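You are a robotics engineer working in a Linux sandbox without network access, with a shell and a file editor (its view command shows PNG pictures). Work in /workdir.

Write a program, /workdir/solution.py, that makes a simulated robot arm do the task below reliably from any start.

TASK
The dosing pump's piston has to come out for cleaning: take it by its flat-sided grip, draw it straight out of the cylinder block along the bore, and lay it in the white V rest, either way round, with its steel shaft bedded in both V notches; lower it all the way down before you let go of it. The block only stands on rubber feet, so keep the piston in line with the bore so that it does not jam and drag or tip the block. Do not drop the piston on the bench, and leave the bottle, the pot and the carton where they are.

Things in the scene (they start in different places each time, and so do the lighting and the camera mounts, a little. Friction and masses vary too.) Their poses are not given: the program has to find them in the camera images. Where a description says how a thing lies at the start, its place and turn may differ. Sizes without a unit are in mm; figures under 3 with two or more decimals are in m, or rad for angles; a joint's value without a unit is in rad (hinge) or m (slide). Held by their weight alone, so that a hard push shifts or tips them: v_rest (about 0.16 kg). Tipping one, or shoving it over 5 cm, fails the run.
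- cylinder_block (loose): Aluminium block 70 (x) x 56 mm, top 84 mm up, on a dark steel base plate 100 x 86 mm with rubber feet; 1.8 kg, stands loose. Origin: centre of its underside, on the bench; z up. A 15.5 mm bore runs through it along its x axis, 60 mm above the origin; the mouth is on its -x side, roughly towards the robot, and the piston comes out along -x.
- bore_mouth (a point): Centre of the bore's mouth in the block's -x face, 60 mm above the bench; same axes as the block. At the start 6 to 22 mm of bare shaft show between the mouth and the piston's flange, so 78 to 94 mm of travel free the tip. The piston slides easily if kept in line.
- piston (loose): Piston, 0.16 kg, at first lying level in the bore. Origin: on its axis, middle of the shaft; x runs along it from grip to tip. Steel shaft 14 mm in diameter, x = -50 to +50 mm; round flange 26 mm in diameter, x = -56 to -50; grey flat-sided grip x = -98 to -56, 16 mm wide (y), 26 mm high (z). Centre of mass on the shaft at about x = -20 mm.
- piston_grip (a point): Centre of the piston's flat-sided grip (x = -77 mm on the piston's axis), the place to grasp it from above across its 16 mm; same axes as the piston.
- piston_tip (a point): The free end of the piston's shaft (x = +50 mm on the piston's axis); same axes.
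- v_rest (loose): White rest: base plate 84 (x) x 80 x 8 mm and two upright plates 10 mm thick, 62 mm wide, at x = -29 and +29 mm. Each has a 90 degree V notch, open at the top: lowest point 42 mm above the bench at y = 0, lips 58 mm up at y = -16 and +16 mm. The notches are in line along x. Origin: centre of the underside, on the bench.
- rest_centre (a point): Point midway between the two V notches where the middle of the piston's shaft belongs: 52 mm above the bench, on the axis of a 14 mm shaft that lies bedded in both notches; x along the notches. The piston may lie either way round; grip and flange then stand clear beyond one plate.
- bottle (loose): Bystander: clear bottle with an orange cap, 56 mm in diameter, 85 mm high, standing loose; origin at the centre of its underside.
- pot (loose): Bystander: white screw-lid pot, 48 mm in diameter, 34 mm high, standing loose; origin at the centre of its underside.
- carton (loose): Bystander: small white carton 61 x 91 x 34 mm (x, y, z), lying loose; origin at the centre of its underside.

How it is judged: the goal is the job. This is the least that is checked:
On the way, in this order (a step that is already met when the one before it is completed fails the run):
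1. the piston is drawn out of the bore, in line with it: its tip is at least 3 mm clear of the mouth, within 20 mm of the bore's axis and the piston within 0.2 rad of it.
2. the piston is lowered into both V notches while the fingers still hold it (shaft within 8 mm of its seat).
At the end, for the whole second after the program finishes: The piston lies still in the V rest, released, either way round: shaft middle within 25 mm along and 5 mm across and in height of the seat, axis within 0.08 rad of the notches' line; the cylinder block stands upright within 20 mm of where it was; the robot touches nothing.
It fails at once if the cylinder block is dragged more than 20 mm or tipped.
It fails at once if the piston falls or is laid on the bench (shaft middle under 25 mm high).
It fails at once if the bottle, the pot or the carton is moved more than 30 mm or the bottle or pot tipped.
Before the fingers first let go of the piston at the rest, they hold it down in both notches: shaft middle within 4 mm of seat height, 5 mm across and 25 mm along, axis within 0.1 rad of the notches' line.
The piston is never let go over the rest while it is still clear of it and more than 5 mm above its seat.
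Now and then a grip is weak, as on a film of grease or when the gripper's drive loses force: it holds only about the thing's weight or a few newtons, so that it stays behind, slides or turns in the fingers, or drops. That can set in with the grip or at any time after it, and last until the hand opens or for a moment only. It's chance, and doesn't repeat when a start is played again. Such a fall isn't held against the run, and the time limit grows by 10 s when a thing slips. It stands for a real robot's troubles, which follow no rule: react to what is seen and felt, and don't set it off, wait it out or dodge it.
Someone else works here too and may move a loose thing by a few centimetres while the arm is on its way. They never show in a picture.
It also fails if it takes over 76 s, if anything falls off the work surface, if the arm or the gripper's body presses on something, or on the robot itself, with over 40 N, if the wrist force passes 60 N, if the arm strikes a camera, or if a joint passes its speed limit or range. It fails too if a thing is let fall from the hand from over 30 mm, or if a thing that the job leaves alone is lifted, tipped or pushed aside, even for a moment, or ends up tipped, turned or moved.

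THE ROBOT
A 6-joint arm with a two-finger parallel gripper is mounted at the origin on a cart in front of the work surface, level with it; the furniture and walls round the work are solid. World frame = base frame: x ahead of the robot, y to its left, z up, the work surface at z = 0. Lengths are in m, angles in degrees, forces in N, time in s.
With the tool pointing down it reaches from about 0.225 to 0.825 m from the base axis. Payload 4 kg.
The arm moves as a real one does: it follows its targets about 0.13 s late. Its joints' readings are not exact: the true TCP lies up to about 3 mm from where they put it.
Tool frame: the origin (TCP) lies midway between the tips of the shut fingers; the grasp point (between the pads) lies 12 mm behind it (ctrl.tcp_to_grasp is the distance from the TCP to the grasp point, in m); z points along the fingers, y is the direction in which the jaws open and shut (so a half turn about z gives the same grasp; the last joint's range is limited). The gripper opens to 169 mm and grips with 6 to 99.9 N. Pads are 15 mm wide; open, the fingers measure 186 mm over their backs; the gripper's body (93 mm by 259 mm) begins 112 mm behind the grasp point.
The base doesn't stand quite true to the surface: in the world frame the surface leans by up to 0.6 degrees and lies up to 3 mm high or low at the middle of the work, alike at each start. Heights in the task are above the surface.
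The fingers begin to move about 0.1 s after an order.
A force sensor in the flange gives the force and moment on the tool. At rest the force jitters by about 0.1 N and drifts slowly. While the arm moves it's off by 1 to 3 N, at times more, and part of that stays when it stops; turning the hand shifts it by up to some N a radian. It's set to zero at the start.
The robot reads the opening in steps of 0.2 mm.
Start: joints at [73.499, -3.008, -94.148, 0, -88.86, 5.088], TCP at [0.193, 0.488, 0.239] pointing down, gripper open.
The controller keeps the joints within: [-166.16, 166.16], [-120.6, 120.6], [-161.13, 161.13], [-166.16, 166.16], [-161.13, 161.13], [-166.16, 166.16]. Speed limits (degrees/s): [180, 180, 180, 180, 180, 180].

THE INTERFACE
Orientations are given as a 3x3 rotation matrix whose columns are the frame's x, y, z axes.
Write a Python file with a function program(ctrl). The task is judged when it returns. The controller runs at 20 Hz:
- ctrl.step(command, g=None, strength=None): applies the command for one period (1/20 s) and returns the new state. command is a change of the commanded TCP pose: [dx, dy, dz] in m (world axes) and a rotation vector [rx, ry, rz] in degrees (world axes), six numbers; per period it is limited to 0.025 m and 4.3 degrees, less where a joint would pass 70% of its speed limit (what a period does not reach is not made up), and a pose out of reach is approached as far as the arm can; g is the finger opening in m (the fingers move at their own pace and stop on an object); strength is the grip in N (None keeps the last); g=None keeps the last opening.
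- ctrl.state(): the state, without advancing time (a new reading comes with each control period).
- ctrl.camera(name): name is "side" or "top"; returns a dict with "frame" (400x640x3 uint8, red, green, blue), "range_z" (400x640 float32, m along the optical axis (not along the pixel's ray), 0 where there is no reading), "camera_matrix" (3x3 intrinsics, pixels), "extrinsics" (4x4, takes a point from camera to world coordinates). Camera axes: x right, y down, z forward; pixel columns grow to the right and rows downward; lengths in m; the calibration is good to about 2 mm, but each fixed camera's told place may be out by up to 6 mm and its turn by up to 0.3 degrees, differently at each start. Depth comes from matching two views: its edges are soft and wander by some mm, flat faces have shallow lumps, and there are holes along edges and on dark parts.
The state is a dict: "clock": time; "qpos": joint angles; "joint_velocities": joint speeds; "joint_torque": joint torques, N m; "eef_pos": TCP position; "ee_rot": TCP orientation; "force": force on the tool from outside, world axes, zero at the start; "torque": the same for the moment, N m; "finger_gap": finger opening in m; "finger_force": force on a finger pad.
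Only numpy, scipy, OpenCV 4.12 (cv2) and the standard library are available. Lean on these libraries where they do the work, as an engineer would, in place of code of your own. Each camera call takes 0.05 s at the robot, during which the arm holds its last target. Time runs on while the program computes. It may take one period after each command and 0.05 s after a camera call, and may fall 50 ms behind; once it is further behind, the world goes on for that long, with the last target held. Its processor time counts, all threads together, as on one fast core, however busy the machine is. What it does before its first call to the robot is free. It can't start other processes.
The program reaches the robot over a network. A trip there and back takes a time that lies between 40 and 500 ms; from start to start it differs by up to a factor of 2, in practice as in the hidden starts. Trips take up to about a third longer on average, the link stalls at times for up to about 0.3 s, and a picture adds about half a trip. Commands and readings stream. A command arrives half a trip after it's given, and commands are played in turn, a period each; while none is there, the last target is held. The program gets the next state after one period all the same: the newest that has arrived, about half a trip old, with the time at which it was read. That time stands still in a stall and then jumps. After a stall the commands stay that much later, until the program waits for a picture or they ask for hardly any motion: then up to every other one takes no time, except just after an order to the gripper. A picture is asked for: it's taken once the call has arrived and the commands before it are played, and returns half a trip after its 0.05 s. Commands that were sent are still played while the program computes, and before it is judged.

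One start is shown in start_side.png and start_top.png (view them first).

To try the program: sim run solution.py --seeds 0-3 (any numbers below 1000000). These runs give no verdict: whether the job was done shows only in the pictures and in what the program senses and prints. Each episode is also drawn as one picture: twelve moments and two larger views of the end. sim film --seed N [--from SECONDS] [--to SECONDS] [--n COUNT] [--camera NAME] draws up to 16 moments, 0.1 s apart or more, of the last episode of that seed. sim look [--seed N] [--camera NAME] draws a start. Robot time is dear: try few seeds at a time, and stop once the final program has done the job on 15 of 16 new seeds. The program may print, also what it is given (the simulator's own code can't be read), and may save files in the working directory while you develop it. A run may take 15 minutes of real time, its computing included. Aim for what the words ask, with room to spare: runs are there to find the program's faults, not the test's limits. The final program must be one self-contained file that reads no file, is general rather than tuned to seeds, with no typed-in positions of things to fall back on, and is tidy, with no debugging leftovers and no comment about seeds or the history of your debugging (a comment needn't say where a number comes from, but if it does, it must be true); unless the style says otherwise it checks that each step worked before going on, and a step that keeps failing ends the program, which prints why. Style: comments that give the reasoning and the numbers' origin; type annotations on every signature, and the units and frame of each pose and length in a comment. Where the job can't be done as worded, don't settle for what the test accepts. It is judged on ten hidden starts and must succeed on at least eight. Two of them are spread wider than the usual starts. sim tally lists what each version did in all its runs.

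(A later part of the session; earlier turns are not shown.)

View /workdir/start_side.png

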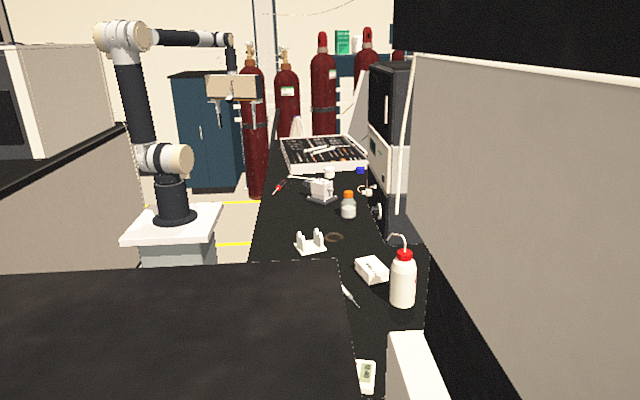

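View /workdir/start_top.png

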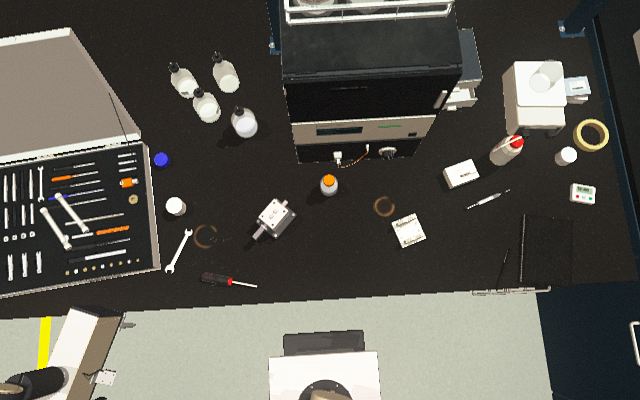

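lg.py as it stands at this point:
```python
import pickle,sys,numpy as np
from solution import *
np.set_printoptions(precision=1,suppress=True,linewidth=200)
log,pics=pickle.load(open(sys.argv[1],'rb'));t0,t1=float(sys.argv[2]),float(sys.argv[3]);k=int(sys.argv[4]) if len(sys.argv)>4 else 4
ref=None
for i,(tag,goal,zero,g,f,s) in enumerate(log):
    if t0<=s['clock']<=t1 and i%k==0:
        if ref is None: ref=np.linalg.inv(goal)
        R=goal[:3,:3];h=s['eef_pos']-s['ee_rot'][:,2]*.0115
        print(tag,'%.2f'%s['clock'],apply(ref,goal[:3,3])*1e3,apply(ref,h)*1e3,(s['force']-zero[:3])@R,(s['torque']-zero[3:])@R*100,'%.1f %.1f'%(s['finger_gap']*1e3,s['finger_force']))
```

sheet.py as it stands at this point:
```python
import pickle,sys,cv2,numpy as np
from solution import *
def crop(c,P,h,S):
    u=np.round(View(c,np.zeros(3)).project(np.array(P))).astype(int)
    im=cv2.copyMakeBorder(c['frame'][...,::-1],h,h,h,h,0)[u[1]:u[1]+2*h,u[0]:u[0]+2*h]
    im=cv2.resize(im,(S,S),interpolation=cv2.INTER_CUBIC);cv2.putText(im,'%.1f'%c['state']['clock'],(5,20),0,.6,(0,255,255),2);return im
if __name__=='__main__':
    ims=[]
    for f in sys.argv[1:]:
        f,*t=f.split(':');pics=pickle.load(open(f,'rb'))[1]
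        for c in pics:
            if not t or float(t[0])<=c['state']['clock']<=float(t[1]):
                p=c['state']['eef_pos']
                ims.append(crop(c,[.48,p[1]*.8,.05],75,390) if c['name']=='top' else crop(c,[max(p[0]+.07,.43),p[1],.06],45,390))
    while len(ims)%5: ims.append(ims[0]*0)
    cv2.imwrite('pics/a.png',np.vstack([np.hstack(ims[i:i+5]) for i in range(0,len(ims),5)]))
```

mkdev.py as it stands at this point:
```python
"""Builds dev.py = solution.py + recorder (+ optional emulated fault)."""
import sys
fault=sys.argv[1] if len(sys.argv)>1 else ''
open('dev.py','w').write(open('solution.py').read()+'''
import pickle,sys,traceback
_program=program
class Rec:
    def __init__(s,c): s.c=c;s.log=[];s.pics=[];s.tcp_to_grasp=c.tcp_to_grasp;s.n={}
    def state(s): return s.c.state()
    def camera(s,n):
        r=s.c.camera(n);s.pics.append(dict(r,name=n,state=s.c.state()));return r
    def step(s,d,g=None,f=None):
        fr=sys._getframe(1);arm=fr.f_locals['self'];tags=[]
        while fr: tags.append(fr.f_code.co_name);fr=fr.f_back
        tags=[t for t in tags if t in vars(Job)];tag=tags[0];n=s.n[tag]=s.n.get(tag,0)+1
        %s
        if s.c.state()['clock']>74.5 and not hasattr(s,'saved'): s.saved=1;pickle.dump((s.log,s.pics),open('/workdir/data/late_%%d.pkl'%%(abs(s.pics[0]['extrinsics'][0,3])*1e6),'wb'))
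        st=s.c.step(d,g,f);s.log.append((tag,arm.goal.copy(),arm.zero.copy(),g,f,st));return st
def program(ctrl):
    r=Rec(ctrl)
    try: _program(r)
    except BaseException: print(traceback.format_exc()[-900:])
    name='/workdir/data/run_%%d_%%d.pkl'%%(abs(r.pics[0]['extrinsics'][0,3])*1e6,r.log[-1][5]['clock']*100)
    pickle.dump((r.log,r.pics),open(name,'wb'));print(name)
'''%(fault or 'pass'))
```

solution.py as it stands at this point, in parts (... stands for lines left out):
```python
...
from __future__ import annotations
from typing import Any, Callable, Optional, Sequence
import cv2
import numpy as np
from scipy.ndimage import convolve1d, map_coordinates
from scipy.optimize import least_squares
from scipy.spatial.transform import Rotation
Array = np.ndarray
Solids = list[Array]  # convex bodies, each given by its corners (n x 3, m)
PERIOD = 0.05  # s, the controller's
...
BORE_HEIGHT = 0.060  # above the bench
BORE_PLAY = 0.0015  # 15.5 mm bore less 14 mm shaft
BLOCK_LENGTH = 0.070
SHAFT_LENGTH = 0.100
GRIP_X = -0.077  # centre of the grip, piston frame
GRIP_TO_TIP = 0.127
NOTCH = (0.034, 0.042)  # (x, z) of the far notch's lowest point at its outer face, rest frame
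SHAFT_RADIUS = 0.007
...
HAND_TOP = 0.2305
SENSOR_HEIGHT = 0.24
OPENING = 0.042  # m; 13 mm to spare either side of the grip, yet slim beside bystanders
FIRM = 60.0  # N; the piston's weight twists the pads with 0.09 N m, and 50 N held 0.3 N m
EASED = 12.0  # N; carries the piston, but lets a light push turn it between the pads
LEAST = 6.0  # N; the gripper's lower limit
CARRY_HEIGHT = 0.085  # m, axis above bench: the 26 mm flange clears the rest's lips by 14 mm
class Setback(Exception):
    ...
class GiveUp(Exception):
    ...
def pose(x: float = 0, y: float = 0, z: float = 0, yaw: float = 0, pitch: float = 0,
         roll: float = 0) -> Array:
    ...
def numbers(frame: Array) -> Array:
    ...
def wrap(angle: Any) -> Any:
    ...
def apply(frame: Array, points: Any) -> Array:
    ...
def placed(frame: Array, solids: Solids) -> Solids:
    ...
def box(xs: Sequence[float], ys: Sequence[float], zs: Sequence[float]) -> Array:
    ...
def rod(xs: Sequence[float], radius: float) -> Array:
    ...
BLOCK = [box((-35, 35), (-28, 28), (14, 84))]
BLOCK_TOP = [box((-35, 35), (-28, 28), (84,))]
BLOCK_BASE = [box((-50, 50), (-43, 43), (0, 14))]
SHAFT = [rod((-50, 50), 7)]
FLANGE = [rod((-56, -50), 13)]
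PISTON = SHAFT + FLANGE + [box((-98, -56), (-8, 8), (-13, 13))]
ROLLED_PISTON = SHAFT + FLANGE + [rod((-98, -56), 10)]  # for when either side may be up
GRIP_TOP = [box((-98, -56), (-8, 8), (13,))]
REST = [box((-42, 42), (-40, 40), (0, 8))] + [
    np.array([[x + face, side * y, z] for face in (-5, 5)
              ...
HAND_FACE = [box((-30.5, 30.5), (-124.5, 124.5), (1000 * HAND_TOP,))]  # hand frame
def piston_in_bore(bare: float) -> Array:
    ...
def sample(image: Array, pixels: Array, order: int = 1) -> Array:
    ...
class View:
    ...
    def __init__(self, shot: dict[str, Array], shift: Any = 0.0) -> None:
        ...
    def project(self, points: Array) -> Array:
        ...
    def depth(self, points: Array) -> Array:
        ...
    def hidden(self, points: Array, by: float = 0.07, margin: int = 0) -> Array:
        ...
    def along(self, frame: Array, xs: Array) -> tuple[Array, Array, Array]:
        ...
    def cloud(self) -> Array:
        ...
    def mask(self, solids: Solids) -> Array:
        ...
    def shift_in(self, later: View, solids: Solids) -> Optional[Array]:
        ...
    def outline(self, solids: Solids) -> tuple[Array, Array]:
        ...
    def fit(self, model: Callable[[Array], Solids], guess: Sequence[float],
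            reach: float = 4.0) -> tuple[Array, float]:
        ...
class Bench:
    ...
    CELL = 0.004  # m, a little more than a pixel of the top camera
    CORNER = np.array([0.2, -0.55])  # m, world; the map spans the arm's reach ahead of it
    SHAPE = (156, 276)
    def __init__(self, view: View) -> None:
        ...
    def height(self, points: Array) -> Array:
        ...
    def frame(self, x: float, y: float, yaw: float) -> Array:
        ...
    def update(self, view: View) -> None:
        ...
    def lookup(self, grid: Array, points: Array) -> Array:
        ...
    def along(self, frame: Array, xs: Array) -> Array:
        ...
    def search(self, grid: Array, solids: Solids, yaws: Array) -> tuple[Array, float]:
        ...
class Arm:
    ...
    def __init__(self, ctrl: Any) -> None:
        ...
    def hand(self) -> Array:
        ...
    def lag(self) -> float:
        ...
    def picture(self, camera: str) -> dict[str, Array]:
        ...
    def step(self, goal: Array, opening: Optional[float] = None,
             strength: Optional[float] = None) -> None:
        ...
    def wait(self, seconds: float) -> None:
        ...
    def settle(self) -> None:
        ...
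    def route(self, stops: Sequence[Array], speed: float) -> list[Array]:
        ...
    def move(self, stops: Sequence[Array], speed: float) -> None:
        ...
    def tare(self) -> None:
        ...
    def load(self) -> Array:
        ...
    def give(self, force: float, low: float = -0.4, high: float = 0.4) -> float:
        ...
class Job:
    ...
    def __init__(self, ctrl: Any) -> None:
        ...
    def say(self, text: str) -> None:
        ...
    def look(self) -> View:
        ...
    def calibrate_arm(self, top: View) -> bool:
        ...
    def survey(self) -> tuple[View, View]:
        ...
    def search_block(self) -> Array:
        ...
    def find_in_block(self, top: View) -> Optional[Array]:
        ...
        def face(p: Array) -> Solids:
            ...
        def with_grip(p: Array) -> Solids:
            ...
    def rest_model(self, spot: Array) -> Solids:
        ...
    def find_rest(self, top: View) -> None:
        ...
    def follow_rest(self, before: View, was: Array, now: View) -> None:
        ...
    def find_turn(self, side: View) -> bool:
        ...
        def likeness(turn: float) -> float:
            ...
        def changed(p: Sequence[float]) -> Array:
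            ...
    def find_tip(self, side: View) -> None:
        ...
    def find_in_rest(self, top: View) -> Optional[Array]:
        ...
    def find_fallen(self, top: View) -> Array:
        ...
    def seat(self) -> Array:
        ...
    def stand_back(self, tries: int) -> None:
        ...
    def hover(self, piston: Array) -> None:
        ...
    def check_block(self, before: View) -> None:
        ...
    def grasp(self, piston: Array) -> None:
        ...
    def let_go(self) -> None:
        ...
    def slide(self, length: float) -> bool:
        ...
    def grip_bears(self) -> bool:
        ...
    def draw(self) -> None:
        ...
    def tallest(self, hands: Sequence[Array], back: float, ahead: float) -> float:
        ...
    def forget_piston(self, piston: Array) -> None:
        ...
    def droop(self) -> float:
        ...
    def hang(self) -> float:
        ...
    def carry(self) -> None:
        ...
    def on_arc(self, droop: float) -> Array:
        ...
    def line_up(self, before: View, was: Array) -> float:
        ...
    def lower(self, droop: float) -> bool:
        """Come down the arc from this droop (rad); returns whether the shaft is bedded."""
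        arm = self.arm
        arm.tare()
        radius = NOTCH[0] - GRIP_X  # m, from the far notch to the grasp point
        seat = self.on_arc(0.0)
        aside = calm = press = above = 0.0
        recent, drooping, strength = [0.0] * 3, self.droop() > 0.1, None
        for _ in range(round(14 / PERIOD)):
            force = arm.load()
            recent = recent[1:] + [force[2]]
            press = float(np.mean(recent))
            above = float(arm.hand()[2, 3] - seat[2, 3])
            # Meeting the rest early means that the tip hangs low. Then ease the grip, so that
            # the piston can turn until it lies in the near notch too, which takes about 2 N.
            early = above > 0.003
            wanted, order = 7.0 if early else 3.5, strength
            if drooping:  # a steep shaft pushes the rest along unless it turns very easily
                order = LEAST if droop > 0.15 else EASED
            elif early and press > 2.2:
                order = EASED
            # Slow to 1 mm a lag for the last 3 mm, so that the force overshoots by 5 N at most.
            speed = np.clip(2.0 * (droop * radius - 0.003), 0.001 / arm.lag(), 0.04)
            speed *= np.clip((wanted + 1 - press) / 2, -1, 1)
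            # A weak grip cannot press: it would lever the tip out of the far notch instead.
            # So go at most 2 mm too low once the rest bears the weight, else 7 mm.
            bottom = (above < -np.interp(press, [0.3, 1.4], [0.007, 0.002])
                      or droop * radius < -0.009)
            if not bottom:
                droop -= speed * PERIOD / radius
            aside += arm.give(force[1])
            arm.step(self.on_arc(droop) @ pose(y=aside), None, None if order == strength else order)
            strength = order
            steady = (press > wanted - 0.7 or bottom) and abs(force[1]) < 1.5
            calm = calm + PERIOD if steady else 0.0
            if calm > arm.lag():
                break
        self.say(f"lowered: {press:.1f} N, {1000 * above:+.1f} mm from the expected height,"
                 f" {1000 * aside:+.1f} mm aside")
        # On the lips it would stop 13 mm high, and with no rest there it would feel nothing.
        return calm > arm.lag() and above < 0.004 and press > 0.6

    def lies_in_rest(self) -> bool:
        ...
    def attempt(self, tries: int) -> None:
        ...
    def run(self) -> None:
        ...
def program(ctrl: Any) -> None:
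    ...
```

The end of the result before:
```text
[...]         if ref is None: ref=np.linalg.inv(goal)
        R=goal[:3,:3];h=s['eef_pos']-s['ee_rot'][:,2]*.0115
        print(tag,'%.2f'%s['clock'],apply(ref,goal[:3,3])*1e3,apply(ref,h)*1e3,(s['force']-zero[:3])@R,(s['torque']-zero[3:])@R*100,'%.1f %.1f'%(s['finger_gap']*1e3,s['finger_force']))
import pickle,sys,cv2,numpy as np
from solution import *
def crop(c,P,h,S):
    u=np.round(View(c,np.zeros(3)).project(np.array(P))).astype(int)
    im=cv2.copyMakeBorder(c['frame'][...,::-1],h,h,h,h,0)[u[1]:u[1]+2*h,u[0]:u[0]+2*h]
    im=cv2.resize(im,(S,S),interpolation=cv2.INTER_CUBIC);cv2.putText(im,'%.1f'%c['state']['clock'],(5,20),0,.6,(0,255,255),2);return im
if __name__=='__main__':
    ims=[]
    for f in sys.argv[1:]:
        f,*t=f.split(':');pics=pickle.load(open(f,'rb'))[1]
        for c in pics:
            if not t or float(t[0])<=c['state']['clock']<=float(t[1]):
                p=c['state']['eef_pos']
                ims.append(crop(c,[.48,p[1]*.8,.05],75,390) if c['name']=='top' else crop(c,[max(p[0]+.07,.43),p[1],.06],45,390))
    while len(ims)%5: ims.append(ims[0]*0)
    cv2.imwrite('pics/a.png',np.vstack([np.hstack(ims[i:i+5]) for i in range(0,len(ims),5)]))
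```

```bash
cd /workdir && python3 lg.py data/run_291050_8582.pkl 28 41 4; python3 sheet.py data/run_291050_8582.pkl:22:50; sim tally | tail -20
```

View /workdir/pics/a.png

```text
line_up 28.07 [0. 0. 0.] [-1.6 -5.9  3.2] [ 0.3 -0.1 -2.8] [-2.4  2.5  0.5] 16.0 6.0
line_up 28.30 [-0. -0.  8.] [-1.5 -5.9  3.3] [ 0.4 -0.2 -2.7] [-2.4  2.5  0.1] 16.0 6.0
line_up 28.50 [-0.1 -0.1 22.1] [-1.7 -5.9  5.6] [ 0.5  0.  -2.9] [-2.7  3.1 -1.2] 16.0 6.0
line_up 28.69 [-0.1 -0.1 31.7] [-1.7 -6.  14.9] [ 0.1 -0.2 -2.8] [-3.5  3.1 -0.8] 16.0 6.0
line_up 28.90 [-0.2 -0.1 33.8] [-1.4 -6.1 29.5] [ 0.2 -0.5 -1.7] [-2.2  4.1 -0.5] 16.0 6.0
look 29.10 [-0.2 -0.1 33.8] [-1.5 -6.1 36.9] [ 0.8 -0.2 -2.2] [-2.8  4.8 -1. ] 16.0 6.0
line_up 29.73 [-0.2 -0.1 33.8] [-1.7 -6.  38.2] [ 0.3 -0.2 -2.6] [-2.6  3.9 -1.4] 16.0 6.0
line_up 29.93 [-0.1 -1.  33.9] [-1.7 -6.  38.2] [ 0.5 -0.  -2.8] [-1.7  3.5 -1.3] 16.0 6.0
line_up 30.12 [  0.  -11.3  34.9] [-1.6 -6.  38.3] [ 0.2 -0.4 -2.6] [-1.5  3.9 -1.1] 16.0 6.0
line_up 30.33 [  1.3 -34.   37.2] [-1.  -7.6 39.6] [ 0.   1.6 -2.2] [ 7.2  5.2 -1.2] 16.0 6.0
line_up 30.52 [ 12.1 -51.2  38.9] [ -0.8 -21.6  40.8] [-0.3 -0.1 -2.6] [ 3.   5.6 -1.3] 16.0 6.0
line_up 30.73 [ 36.  -54.8  39.3] [  1.5 -46.4  42.5] [-0.9 -1.6 -2.3] [-31.2  21.   -1.5] 16.0 6.0
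line_up 30.93 [ 58.4 -54.6  39.4] [ 15.6 -58.7  43.6] [-0.3 -1.5 -2.6] [-8.8 11.3 -0.9] 16.0 6.0
line_up 31.11 [ 67.1 -54.4  39.4] [ 37.6 -61.4  43.7] [ 0.1 -0.6 -2.1] [-3.   2.5  1.2] 16.0 6.0
look 31.31 [ 67.7 -54.4  39.4] [ 59.3 -61.   43.6] [ 0.9 -0.5 -1.9] [-1.2 -9.1  0.8] 16.0 6.0
look 31.47 [ 67.7 -54.4  39.4] [ 65.3 -60.4  43.7] [ 0.6 -0.6 -2.2] [-1.3  0.6  0.9] 16.0 6.0
line_up 32.18 [ 67.7 -54.4  39.2] [ 65.3 -59.9  43.8] [ 0.2  0.  -2.4] [-2.8  2.4 -0.8] 16.0 6.0
line_up 32.38 [ 67.7 -54.4  35.2] [ 65.8 -60.2  43.8] [-0.1  0.2 -2.2] [-2.1  3.7  0.8] 16.0 6.0
line_up 32.58 [ 67.8 -54.4  23.2] [ 66.8 -60.4  43.6] [ 0.1 -0.1 -2.4] [-1.2  6.6 -0.6] 16.0 6.0
line_up 32.77 [ 67.8 -54.3   8.5] [ 67.7 -60.6  39.9] [ 0.7  0.6 -1.3] [-2.3  3.1 -1.7] 16.0 6.0
line_up 33.00 [ 67.9 -54.3   0.1] [ 66.6 -60.2  24.4] [ 0.7 -0.6 -2.1] [-0.8  5.   1.1] 16.0 6.0
line_up 33.19 [ 67.9 -54.3  -1.3] [ 66.3 -60.1  11.1] [-0.1 -0.3 -2.7] [-0.7  4.5  0.1] 16.0 6.0
lower 33.39 [ 67.9 -54.3  -1.3] [ 66.3 -60.1   4.3] [ 0.1 -0.2 -2. ] [-0.1  4.7 -0.2] 16.0 6.0
lower 33.58 [ 67.9 -54.3  -1.3] [ 66.5 -60.1   3.3] [ 0.6 -0.  -2.4] [-1.3  5.4 -1. ] 16.0 6.0
lower 33.80 [ 67.9 -54.3  -1.3] [ 66.5 -60.1   3.3] [ 0.5 -0.4 -2.3] [-2.5  3.5 -1.3] 16.0 6.0
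lower 33.97 [ 65.9 -54.3  -1.9] [ 66.4 -60.1   3.2] [ 0.1  0.1 -0.1] [ 1.3 -0.7 -0.2] 16.0 6.0
lower 34.19 [ 57.9 -54.4  -4.4] [ 66.4 -60.1   3.1] [0.2 0.  0.6] [ 0.3 -2.9 -0.9] 16.0 6.0
lower 34.36 [ 50.2 -54.5  -7.6] [ 62.8 -59.7   0.3] [-0.2 -0.3 -0.3] [-1.9 -2.1 -1. ] 16.0 6.0
lower 34.58 [ 42.7 -54.6 -11.2] [ 55.4 -60.   -1.1] [ 0.2 -0.1 -0.2] [-0.  -0.8 -0.4] 16.0 6.0
lower 34.79 [ 35.5 -54.7 -15.4] [ 46.9 -60.3  -3.9] [-0.1 -0.2  0.1] [-2.2 -1.9  0.4] 16.0 6.0
lower 34.99 [ 28.6 -54.8 -20.1] [ 40.7 -60.7  -7.2] [ 0.4 -0.2  0.4] [  0.3 -15.8  -0.9] 16.0 6.0
lower 35.19 [ 22.  -54.9 -25.2] [ 33.  -60.7 -11.7] [ 0.8 -0.1  0.1] [ -0.7 -20.   -0.5] 16.0 6.0
lower 35.38 [ 15.8 -55.  -30.8] [ 26.3 -60.8 -16.3] [0.9 0.1 0.6] [  0.9 -19.9  -0.7] 16.0 6.0
lower 35.58 [ 10.  -55.1 -36.8] [ 19.9 -60.8 -21.3] [ 0.6 -0.1 -0. ] [  0.4 -20.1  -0.6] 16.0 6.0
lower 35.80 [  4.7 -55.2 -43.3] [ 13.  -60.9 -27.7] [ 0.5 -0.1  0.8] [  1.6 -18.   -0.8] 16.0 6.0
lower 35.98 [ -0.2 -55.3 -50.1] [  8.  -61.  -33.1] [1.  0.3 0.6] [  2.  -19.   -1.1] 16.0 6.0
lower 36.20 [ -4.7 -55.3 -57.3] [  2.3 -61.1 -40. ] [0.3 0.1 2.1] [  1.1 -20.9  -1. ] 16.0 6.0
lower 36.39 [ -8.6 -55.4 -64.8] [ -2.4 -61.1 -46.8] [0.2 0.1 2. ] [  1.4 -21.9  -0.3] 16.0 6.0
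lower 36.58 [-11.9 -55.4 -72.5] [ -6.6 -61.2 -53.8] [0.4 0.3 2.4] [  1.1 -23.1   0.3] 16.0 6.0
lower 36.80 [-14.6 -55.5 -80. ] [-10.6 -61.2 -62. ] [ 0.7 -0.4  2.7] [  2.1 -29.7  -0. ] 16.0 6.0
lower 36.98 [-16.1 -55.5 -85.1] [-13.3 -61.3 -68.7] [0.9 0.4 3.4] [  3.  -41.4  -0.9] 16.0 6.0
lower 37.20 [-16.9 -55.5 -88.6] [-16.2 -61.3 -76.3] [0.7 0.1 4. ] [ -0.1 -30.   -1.4] 16.0 6.0
lower 37.38 [-17.4 -55.5 -90.8] [-17.5 -61.4 -80.3] [-0.   0.6  4.5] [  4.3 -20.2   0.3] 16.0 6.0
lower 37.59 [-17.7 -55.5 -92.3] [-18.4 -61.5 -83.8] [0.  0.2 4.7] [  3.4 -13.6   0.3] 16.0 6.0
lower 37.77 [-17.9 -55.5 -93.3] [-19.  -61.5 -86.2] [-0.5 -0.2  4.4] [-0.3 -7.4  0.8] 16.0 6.0
lower 38.00 [-18.  -55.5 -93.9] [-19.2 -61.7 -87.7] [-0.7 -0.2  6.3] [-14.3  -1.6   3.7] 16.0 6.0
lower 38.19 [-18.1 -55.5 -94.3] [-19.1 -61.8 -88.4] [-0.6 -0.3  7.1] [-18.   -5.8   2.6] 16.0 6.0
lower 38.38 [-18.1 -55.6 -94.4] [-19.  -61.9 -88.7] [-0.6 -0.5  9.2] [-17.8   1.5   5. ] 16.0 6.0
attempt 38.59 [-18.1 -55.6 -94.2] [-19.  -61.9 -88.8] [-0.4 -0.4  9.9] [-7.4 -1.1  5.2] 16.0 6.0
stand_back 38.77 [-18.1 -55.6 -93.9] [-19.  -61.9 -88.8] [-0.2 -0.1  9.9] [-5.7 -2.8  6. ] 16.0 6.0
stand_back 39.00 [-18.1 -55.6 -86.5] [-19.  -61.9 -88.7] [-0.2 -0.1 10. ] [-5.6 -1.8  5.6] 16.0 6.0
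stand_back 39.18 [-18.2 -55.7 -63.9] [-19.  -61.9 -88.7] [ 0.4 -0.7  9.4] [-11.2 -16.1   7.5] 16.0 6.0
stand_back 39.36 [-18.4 -55.8 -34.2] [-22.6 -61.  -83.7] [-0.4 -0.3 -0.7] [ 1.8 -7.3  0.2] 16.0 6.0
stand_back 39.59 [-18.5 -55.9  -4.2] [-20.7 -61.5 -53. ] [ 0.2 -0.1  0. ] [ 0.8 -1.9  0.6] 16.0 6.0
stand_back 39.80 [-18.7 -56.   25.8] [-20.5 -61.6 -20.8] [-0.2 -0.1 -0.3] [-2.  -0.3 -0.5] 16.0 6.0
stand_back 39.98 [-18.8 -56.1  55.8] [-20.6 -61.7   7. ] [ 0.6 -0.2 -0.4] [-2.6 -1.7 -0.3] 16.0 6.0
stand_back 40.20 [-18.9 -56.2  84.8] [-20.3 -61.9  39.5] [-0.1 -0.8 -0.6] [-1.8 -0.1  0.1] 16.0 6.0
stand_back 40.38 [-19.  -56.3 103.7] [-20.3 -62.   67. ] [ 0.1  0.4 -1.1] [-2.7 -1.  -1.1] 16.0 6.0
stand_back 40.58 [-19.  -56.3 108.1] [-20.3 -62.1  93.3] [0.1 0.4 0. ] [-2.  -1.5 -1.3] 16.0 6.0
stand_back 40.77 [-19.2 -55.7 108.1] [-20.4 -62.2 108.6] [-0.2 -0.6  0.3] [-1.4  1.1  1.6] 16.0 6.0
stand_back 40.99 [-24.2 -41.7 108.2] [-20.7 -62.  112.3] [-0.1 -0.2 -0.6] [-2.  -1.  -0.2] 16.0 6.0
versions 1-3: 4 runs
version 4, dev.py: 2 runs, on seeds 5-6; peak wrist force 8 N, highest fall 0 mm, largest shift of a thing to be left alone 0 mm
version 5, dev.py: 4 runs, on seeds 7-10; peak wrist force 7 N, highest fall 0 mm, largest shift of a thing to be left alone 0 mm
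version 6, dev.py: 4 runs, on seeds 7,9,11-12; peak wrist force 6 N, highest fall 0 mm, largest shift of a thing to be left alone 0 mm
version 7, dev.py: 1 runs, on seeds 11; peak wrist force 7 N, highest fall 45 mm, largest shift of a thing to be left alone 0 mm
version 8, dev.py: 1 runs, on seeds 12; peak wrist force 6 N, highest fall 4 mm, largest shift of a thing to be left alone 0 mm
version 9, dev.py: 1 runs, on seeds 14; peak wrist force 4 N, highest fall 0 mm, largest shift of a thing to be left alone 0 mm
version 10, dev.py: 1 runs, on seeds 14; peak wrist force 7 N, highest fall 0 mm, largest shift of a thing to be left alone 0 mm
version 11, dev.py: 4 runs, on seeds 15-18; peak wrist force 6 N, highest fall 0 mm, largest shift of a thing to be left alone 0 mm
version 12, dev.py: 1 runs, on seeds 18; peak wrist force 40 N, highest fall 4 mm, largest shift of a thing to be left alone 0 mm
version 13, dev.py: 1 runs, on seeds 18; peak wrist force 9 N, highest fall 622 mm, largest shift of a thing to be left alone 0 mm
version 14, dev.py: 1 runs, on seeds 17; peak wrist force 6 N, highest fall 0 mm, largest shift of a thing to be left alone 0 mm
version 15, dev.py: 1 runs, on seeds 11; peak wrist force 7 N, highest fall 0 mm, largest shift of a thing to be left alone 0 mm
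The program as it stands hasn't run.
```

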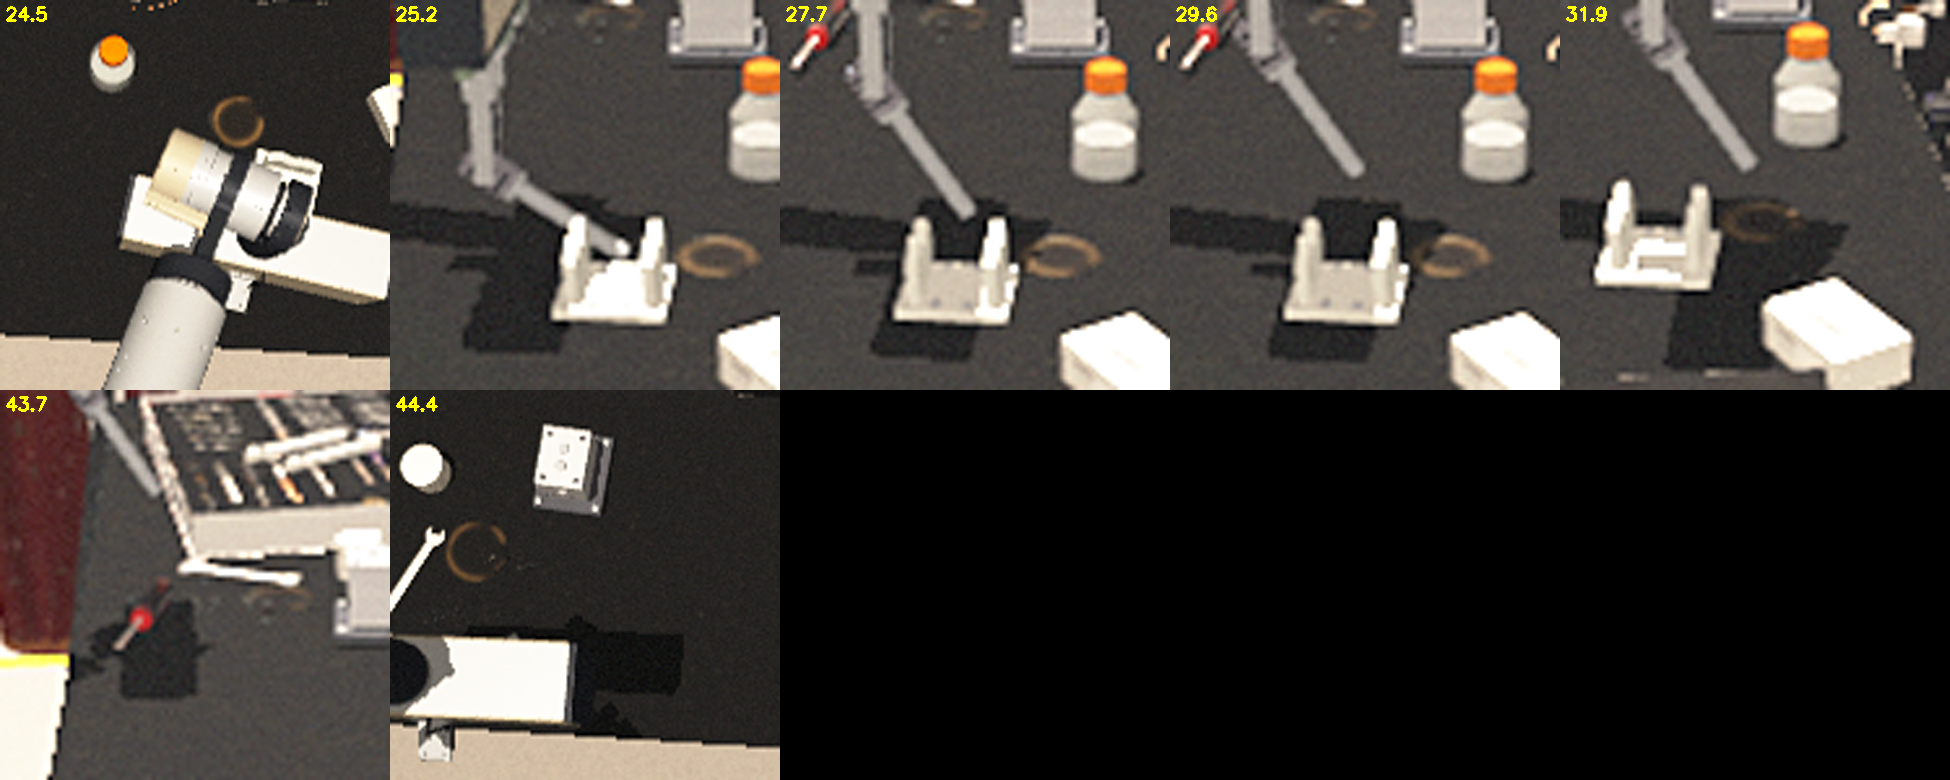

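```bash
cd /workdir && sim film --seed 18 --from 33.8 --to 38.4 --n 12 --camera side
```

```text
picture: /workdir/pics/part_1_18.png
```

View /workdir/pics/part_1_18.png

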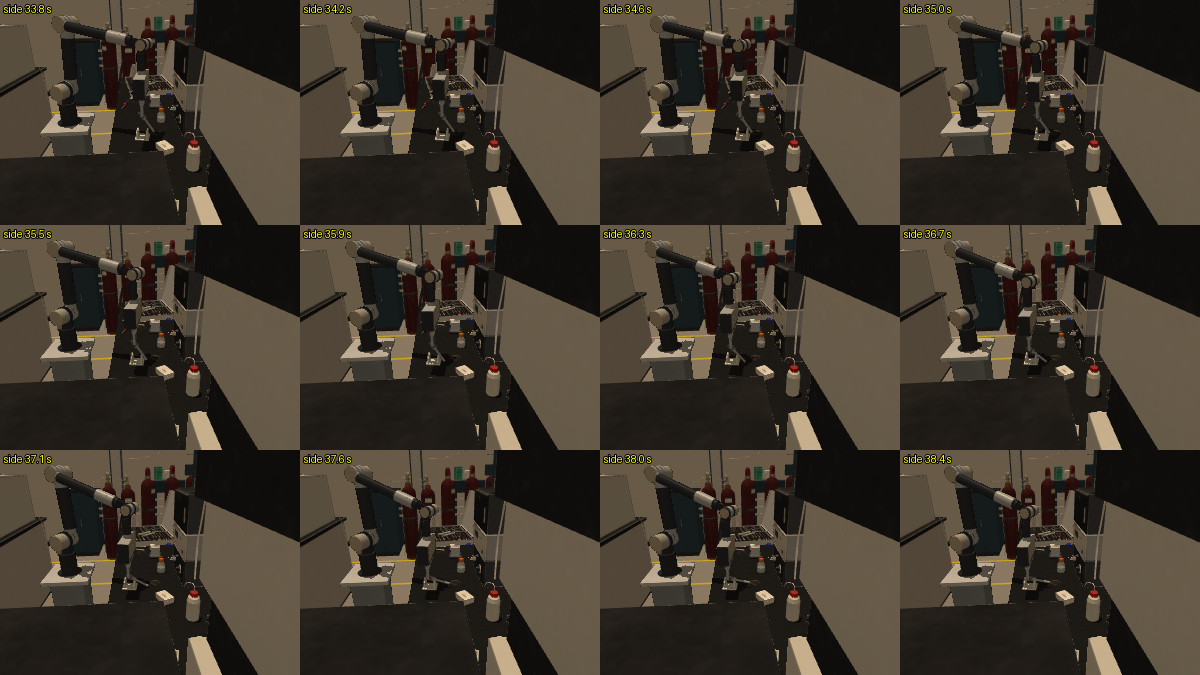

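```bash
cd /workdir && python3 - <<'E'
s=open('solution.py').read()
old=s[s.index("        recent, drooping, strength = [0.0] * 3"):s.index("        for _ in range(round(14 / PERIOD)):")]
s=s.replace(old,"        recent, hanging, strength = [0.0] * 3, self.droop(), None\n")
s=s.replace("""            if drooping:  # a steep shaft pushes the rest along unless it turns very easily
                order = LEAST if droop > 0.15 else EASED
""","""            if hanging > 0.1:  # from meeting the notch until nearly level it must turn easily
                order = LEAST if 0.15 < droop < hanging else EASED
""")
s=s.replace("""            aside += arm.give(force[1])
            arm.step(self.on_arc(droop) @ pose(y=aside), None, None if order == strength else order)
""","""            aside += arm.give(force[1])
            # The rest slides at about 0.8 N, and a steep shaft wedges it along with that much
            # if the notch has to turn it against the pads' friction. So through the steep part
            # the hand leans back faster than the piston turns, which makes that friction help.
            lean = np.clip(1.2 * min(min(hanging, 1.2) - droop, droop - 0.1), 0, 0.5)
            arm.step(self.on_arc(droop) @ pose(y=aside, pitch=-lean), None,
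                     None if order == strength else order)
""")
open('solution.py','w').write(s)
E
weak(){ python3 mkdev.py "s.w=getattr(s,'w',0); s.w=1 if s.w==0 and tag=='$1' and n==$2 else 2 if s.w==1 and tag=='let_go' else s.w; f=6. if s.w==1 else f"; sim run dev.py --seeds $3; }; weak carry 30 18
```

```text
seed 18: ran (45.48 s, 0.85 s of it while the program computed)
  peaks (forces smoothed over 0.04 s; joint_speed as a share of its limit): {'wrist_N': 5.4, 'joint_speed': 0.19}; upsets: ['v_rest was moved 35 mm at 22.4 s']
  printed:
      3.9 s  hand seen [ 2.5  4.5 -2.5] mm off (match 0.52)
      3.9 s  rest at [ 469. -287.] mm, -10.9 deg (match 1.00)
      3.9 s  block at [624. 234.] mm, -4.0 deg, 6 mm of shaft showing (match 0.94)
     10.6 s  gripped: gap 15.6 mm, 60 N, +0.2 mm aside
     18.9 s  the piston is out, 0 deg from level
     24.4 s  hand seen [ 0.2  1.  -1.9] mm off (match 0.57)
     25.2 s  the rest has been moved to [ 499. -270.] mm, -10.1 deg (match 0.94)
     25.2 s  the piston droops by 35 deg
     27.7 s  the piston droops by 58 deg
     29.6 s  the piston droops by 58 deg
     31.9 s  the piston has slid 6 mm in the fingers
     41.4 s  lowered: 3.2 N, -1.8 mm from the expected height, -0.1 mm aside
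     43.9 s  done: the piston lies in the rest
    /workdir/data/run_291050_4345.pkl
seed 18 drawn, picture: /workdir/pics/film_27_18.png
1 run
```

```bash
cd /workdir && python3 lg.py data/run_291050_4345.pkl 33.5 42.5 4; python3 sheet.py data/run_291050_4345.pkl:27:50
```

View /workdir/pics/a.png

View /workdir/pics/film_27_18.png

```text
lower 33.61 [ 0.  0. -0.] [-1.5 -5.8  4.5] [ 0.2 -0.2 -2. ] [-1.7  6.  -0.7] 16.0 6.0
lower 33.82 [ 0.  0. -0.] [-1.5 -5.8  4.5] [ 0.2 -0.  -1.9] [-0.7  7.  -0.2] 16.0 6.0
lower 33.98 [-4.   0.  -1.2] [-1.6 -5.9  4.4] [-0.2  0.2  0.1] [0.2 0.4 1.2] 16.0 6.0
lower 34.22 [-11.8  -0.   -3.9] [-1.6 -5.9  4.3] [0.4 0.1 1. ] [ 0.8 -2.1  0.9] 16.0 6.0
lower 34.41 [-19.3   0.   -7.2] [-6.8 -5.9  1.1] [ 0.2 -0.4 -0.2] [1.4 0.7 0. ] 16.0 6.0
lower 34.60 [-26.6   0.  -11. ] [-15.3  -5.6  -0.7] [-0.4 -0.4 -0.2] [2.4 7.8 0.5] 16.0 6.0
lower 34.81 [-33.7   0.  -15.3] [-21.7  -6.5  -3.8] [ 0.6 -0.7 -0.7] [-3.9  0.4  1.1] 16.0 6.0
lower 35.01 [-40.4   0.  -20.1] [-30.   -6.7  -7.3] [ 0.5 -0.5  0.1] [-3.5 13.9 -0.6] 16.0 6.0
lower 35.21 [-46.7   0.  -25.3] [-37.2  -6.5 -11.5] [ 1.1 -0.3 -0. ] [ 1.  36.2 -3.3] 16.0 6.0
lower 35.38 [-52.7   0.  -31. ] [-43.1  -6.4 -15.7] [ 1.3  0.1 -0.4] [-5.1 50.6 -2.8] 16.0 6.0
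lower 35.59 [-58.2  -0.  -37.1] [-49.7  -6.4 -21.2] [ 1.2 -0.1 -0.8] [-5.7 64.  -4.7] 16.0 6.0
lower 35.81 [-63.4   0.  -43.6] [-56.1  -6.2 -27.4] [ 1.7 -0.3 -0. ] [-7.6 80.9 -5.8] 16.0 6.0
lower 35.98 [-68.   -0.  -50.5] [-61.   -6.2 -32.7] [ 1.6 -0.1 -0.1] [-10.8  90.7  -7.9] 16.0 6.0
lower 36.22 [-72.2  -0.  -57.7] [-65.5  -6.4 -39.9] [ 3.6 -0.3  1.7] [-4.4 40.8 -6.7] 16.0 6.0
lower 36.40 [-75.9  -0.  -65.1] [-70.9  -6.  -48. ] [ 2.  -0.3  1. ] [-6.3 45.1 -5.1] 16.0 6.0
lower 36.60 [-79.   -0.  -72.9] [-74.5  -6.  -54.9] [ 2.6 -0.7  1.6] [-8.  29.2 -6.9] 16.0 6.0
lower 36.82 [-81.5  -0.  -80.7] [-78.3  -5.9 -63. ] [ 1.3 -0.3  1.6] [-7.1 13.5 -4.1] 16.0 6.0
lower 37.02 [-83.   -0.  -86.5] [-81.2  -5.9 -70.8] [ 1.1 -0.1  2. ] [-6.6 -3.2 -4.3] 16.0 6.0
lower 37.22 [-83.9  -0.  -90.3] [-83.4  -5.9 -78.2] [ 1.5 -0.9  1.6] [ -4.9 -15.5  -4.2] 16.0 6.0
lower 37.40 [-84.3  -0.  -92.9] [-84.4  -6.1 -83. ] [ 0.3 -0.4  1.7] [-2.5 -9.3 -1.5] 16.0 6.0
lower 37.60 [-84.6  -0.  -94.6] [-84.8  -6.  -86.4] [ 1.  -0.3  1.8] [ -3.4 -28.8  -1.3] 16.0 6.0
lower 37.79 [-84.8  -0.  -95.7] [-85.2  -6.1 -87.5] [ 0.5 -0.3  1.7] [ -2.8 -28.6  -2.2] 16.0 6.0
lower 38.02 [-84.9  -0.  -96.4] [-85.3  -6.1 -89.2] [ 0.  -0.2  1.5] [ -4.4 -16.7  -1.9] 16.0 6.0
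lower 38.21 [-84.9  -0.  -96.9] [-85.8  -5.9 -90.9] [ 0.9 -0.1  1.7] [ -8.2 -25.8  -4.5] 16.0 6.0
lower 38.39 [-85.   -0.  -97.3] [-86.3  -5.8 -91.9] [ 0.5 -0.5  1.2] [-10.7 -24.9  -4.4] 16.0 6.0
lower 38.61 [-85.1  -0.  -97.7] [-86.4  -5.8 -92.6] [ 0.7 -0.6  1.4] [-10.3 -26.9  -4.3] 16.0 6.0
lower 38.79 [-85.1  -0.  -98.2] [-86.5  -5.7 -93. ] [ 0.7 -0.7  1.7] [-11.6 -27.3  -4.6] 16.0 6.0
lower 39.02 [-85.2  -0.  -98.6] [-86.6  -5.7 -93.5] [ 0.9 -0.7  1.7] [-13.8 -27.6  -5.2] 16.0 6.0
lower 39.20 [-85.2  -0.  -99.1] [-86.7  -5.7 -93.9] [ 0.5 -0.4  1.7] [-10.6 -24.3  -4.5] 16.0 6.0
lower 39.42 [-85.3  -0.  -99.5] [-86.8  -5.8 -94.4] [ 0.7 -0.3  1.5] [ -9.  -26.   -4.1] 16.0 6.0
lower 39.61 [-85.3  -0.  -99.9] [-86.8  -5.9 -94.8] [ 0.6 -0.4  1.8] [ -6.9 -24.1  -4. ] 16.0 6.0
lower 39.80 [ -85.4   -0.  -100.4] [-86.9  -5.9 -95.2] [ 0.4 -0.3  2. ] [ -8.1 -23.2  -4. ] 16.0 6.0
lower 40.00 [ -85.4   -0.  -100.8] [-86.9  -6.  -95.6] [ 0.7 -0.5  1.8] [-10.1 -22.3  -3.1] 16.0 6.0
lower 40.22 [ -85.5   -0.  -101.2] [-87.  -6. -96.] [ 0.6 -0.7  2. ] [-14.  -16.   -3.8] 16.0 6.0
lower 40.42 [ -85.5   -0.1 -101.7] [-87.1  -6.  -96.5] [ 0.2 -0.2  2.1] [-14.8 -14.   -3.8] 16.0 6.0
lower 40.59 [ -85.5   -0.1 -102.1] [-87.1  -5.9 -96.9] [ 0.1 -0.4  2.1] [-14.4 -12.8  -3.2] 16.0 6.0
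lower 40.78 [ -85.6   -0.1 -102.6] [-87.1  -5.9 -97.3] [ 0.3 -0.6  2.8] [-16.6  -7.4  -2. ] 16.0 6.0
lower 41.01 [ -85.6   -0.1 -102.9] [-87.1  -6.  -97.7] [-0.3 -0.6  3.5] [-8.9 -4.8 -1.6] 16.0 6.0
lower 41.22 [ -85.6   -0.1 -103.2] [-87.2  -6.  -98.3] [-0.1 -0.4  3. ] [-7.8 -4.1 -1.7] 16.0 6.0
let_go 41.42 [ -85.7   -0.1 -103.4] [-87.2  -6.  -98.6] [ 0.2 -0.3  3.3] [-8.4 -6.4 -0.4] 16.0 6.0
let_go 41.62 [ -85.7   -0.1 -103.4] [-87.2  -6.  -98.9] [-0.  -0.7  3.4] [-7.4 -7.5 -1.4] 16.0 6.0
let_go 41.80 [ -85.7   -0.1 -103.4] [-87.5  -5.9 -99.3] [-0.1 -0.2  2. ] [-0.  -5.   0.5] 27.9 0.0
attempt 42.00 [ -85.7   -0.1 -103.4] [-87.6  -5.9 -99.5] [ 0.1 -0.1  2. ] [ 0.  -5.6  0.2] 41.8 0.0
attempt 42.21 [ -85.7   -0.1 -101.6] [-87.6  -5.9 -99.5] [0.4 0.1 2. ] [-1.7 -7.1 -0.2] 42.0 0.0
attempt 42.41 [-85.7  -0.2 -89.6] [-87.6  -5.9 -99.5] [0.2 0.1 2. ] [-0.1 -4.9 -0.3] 42.0 0.0
```

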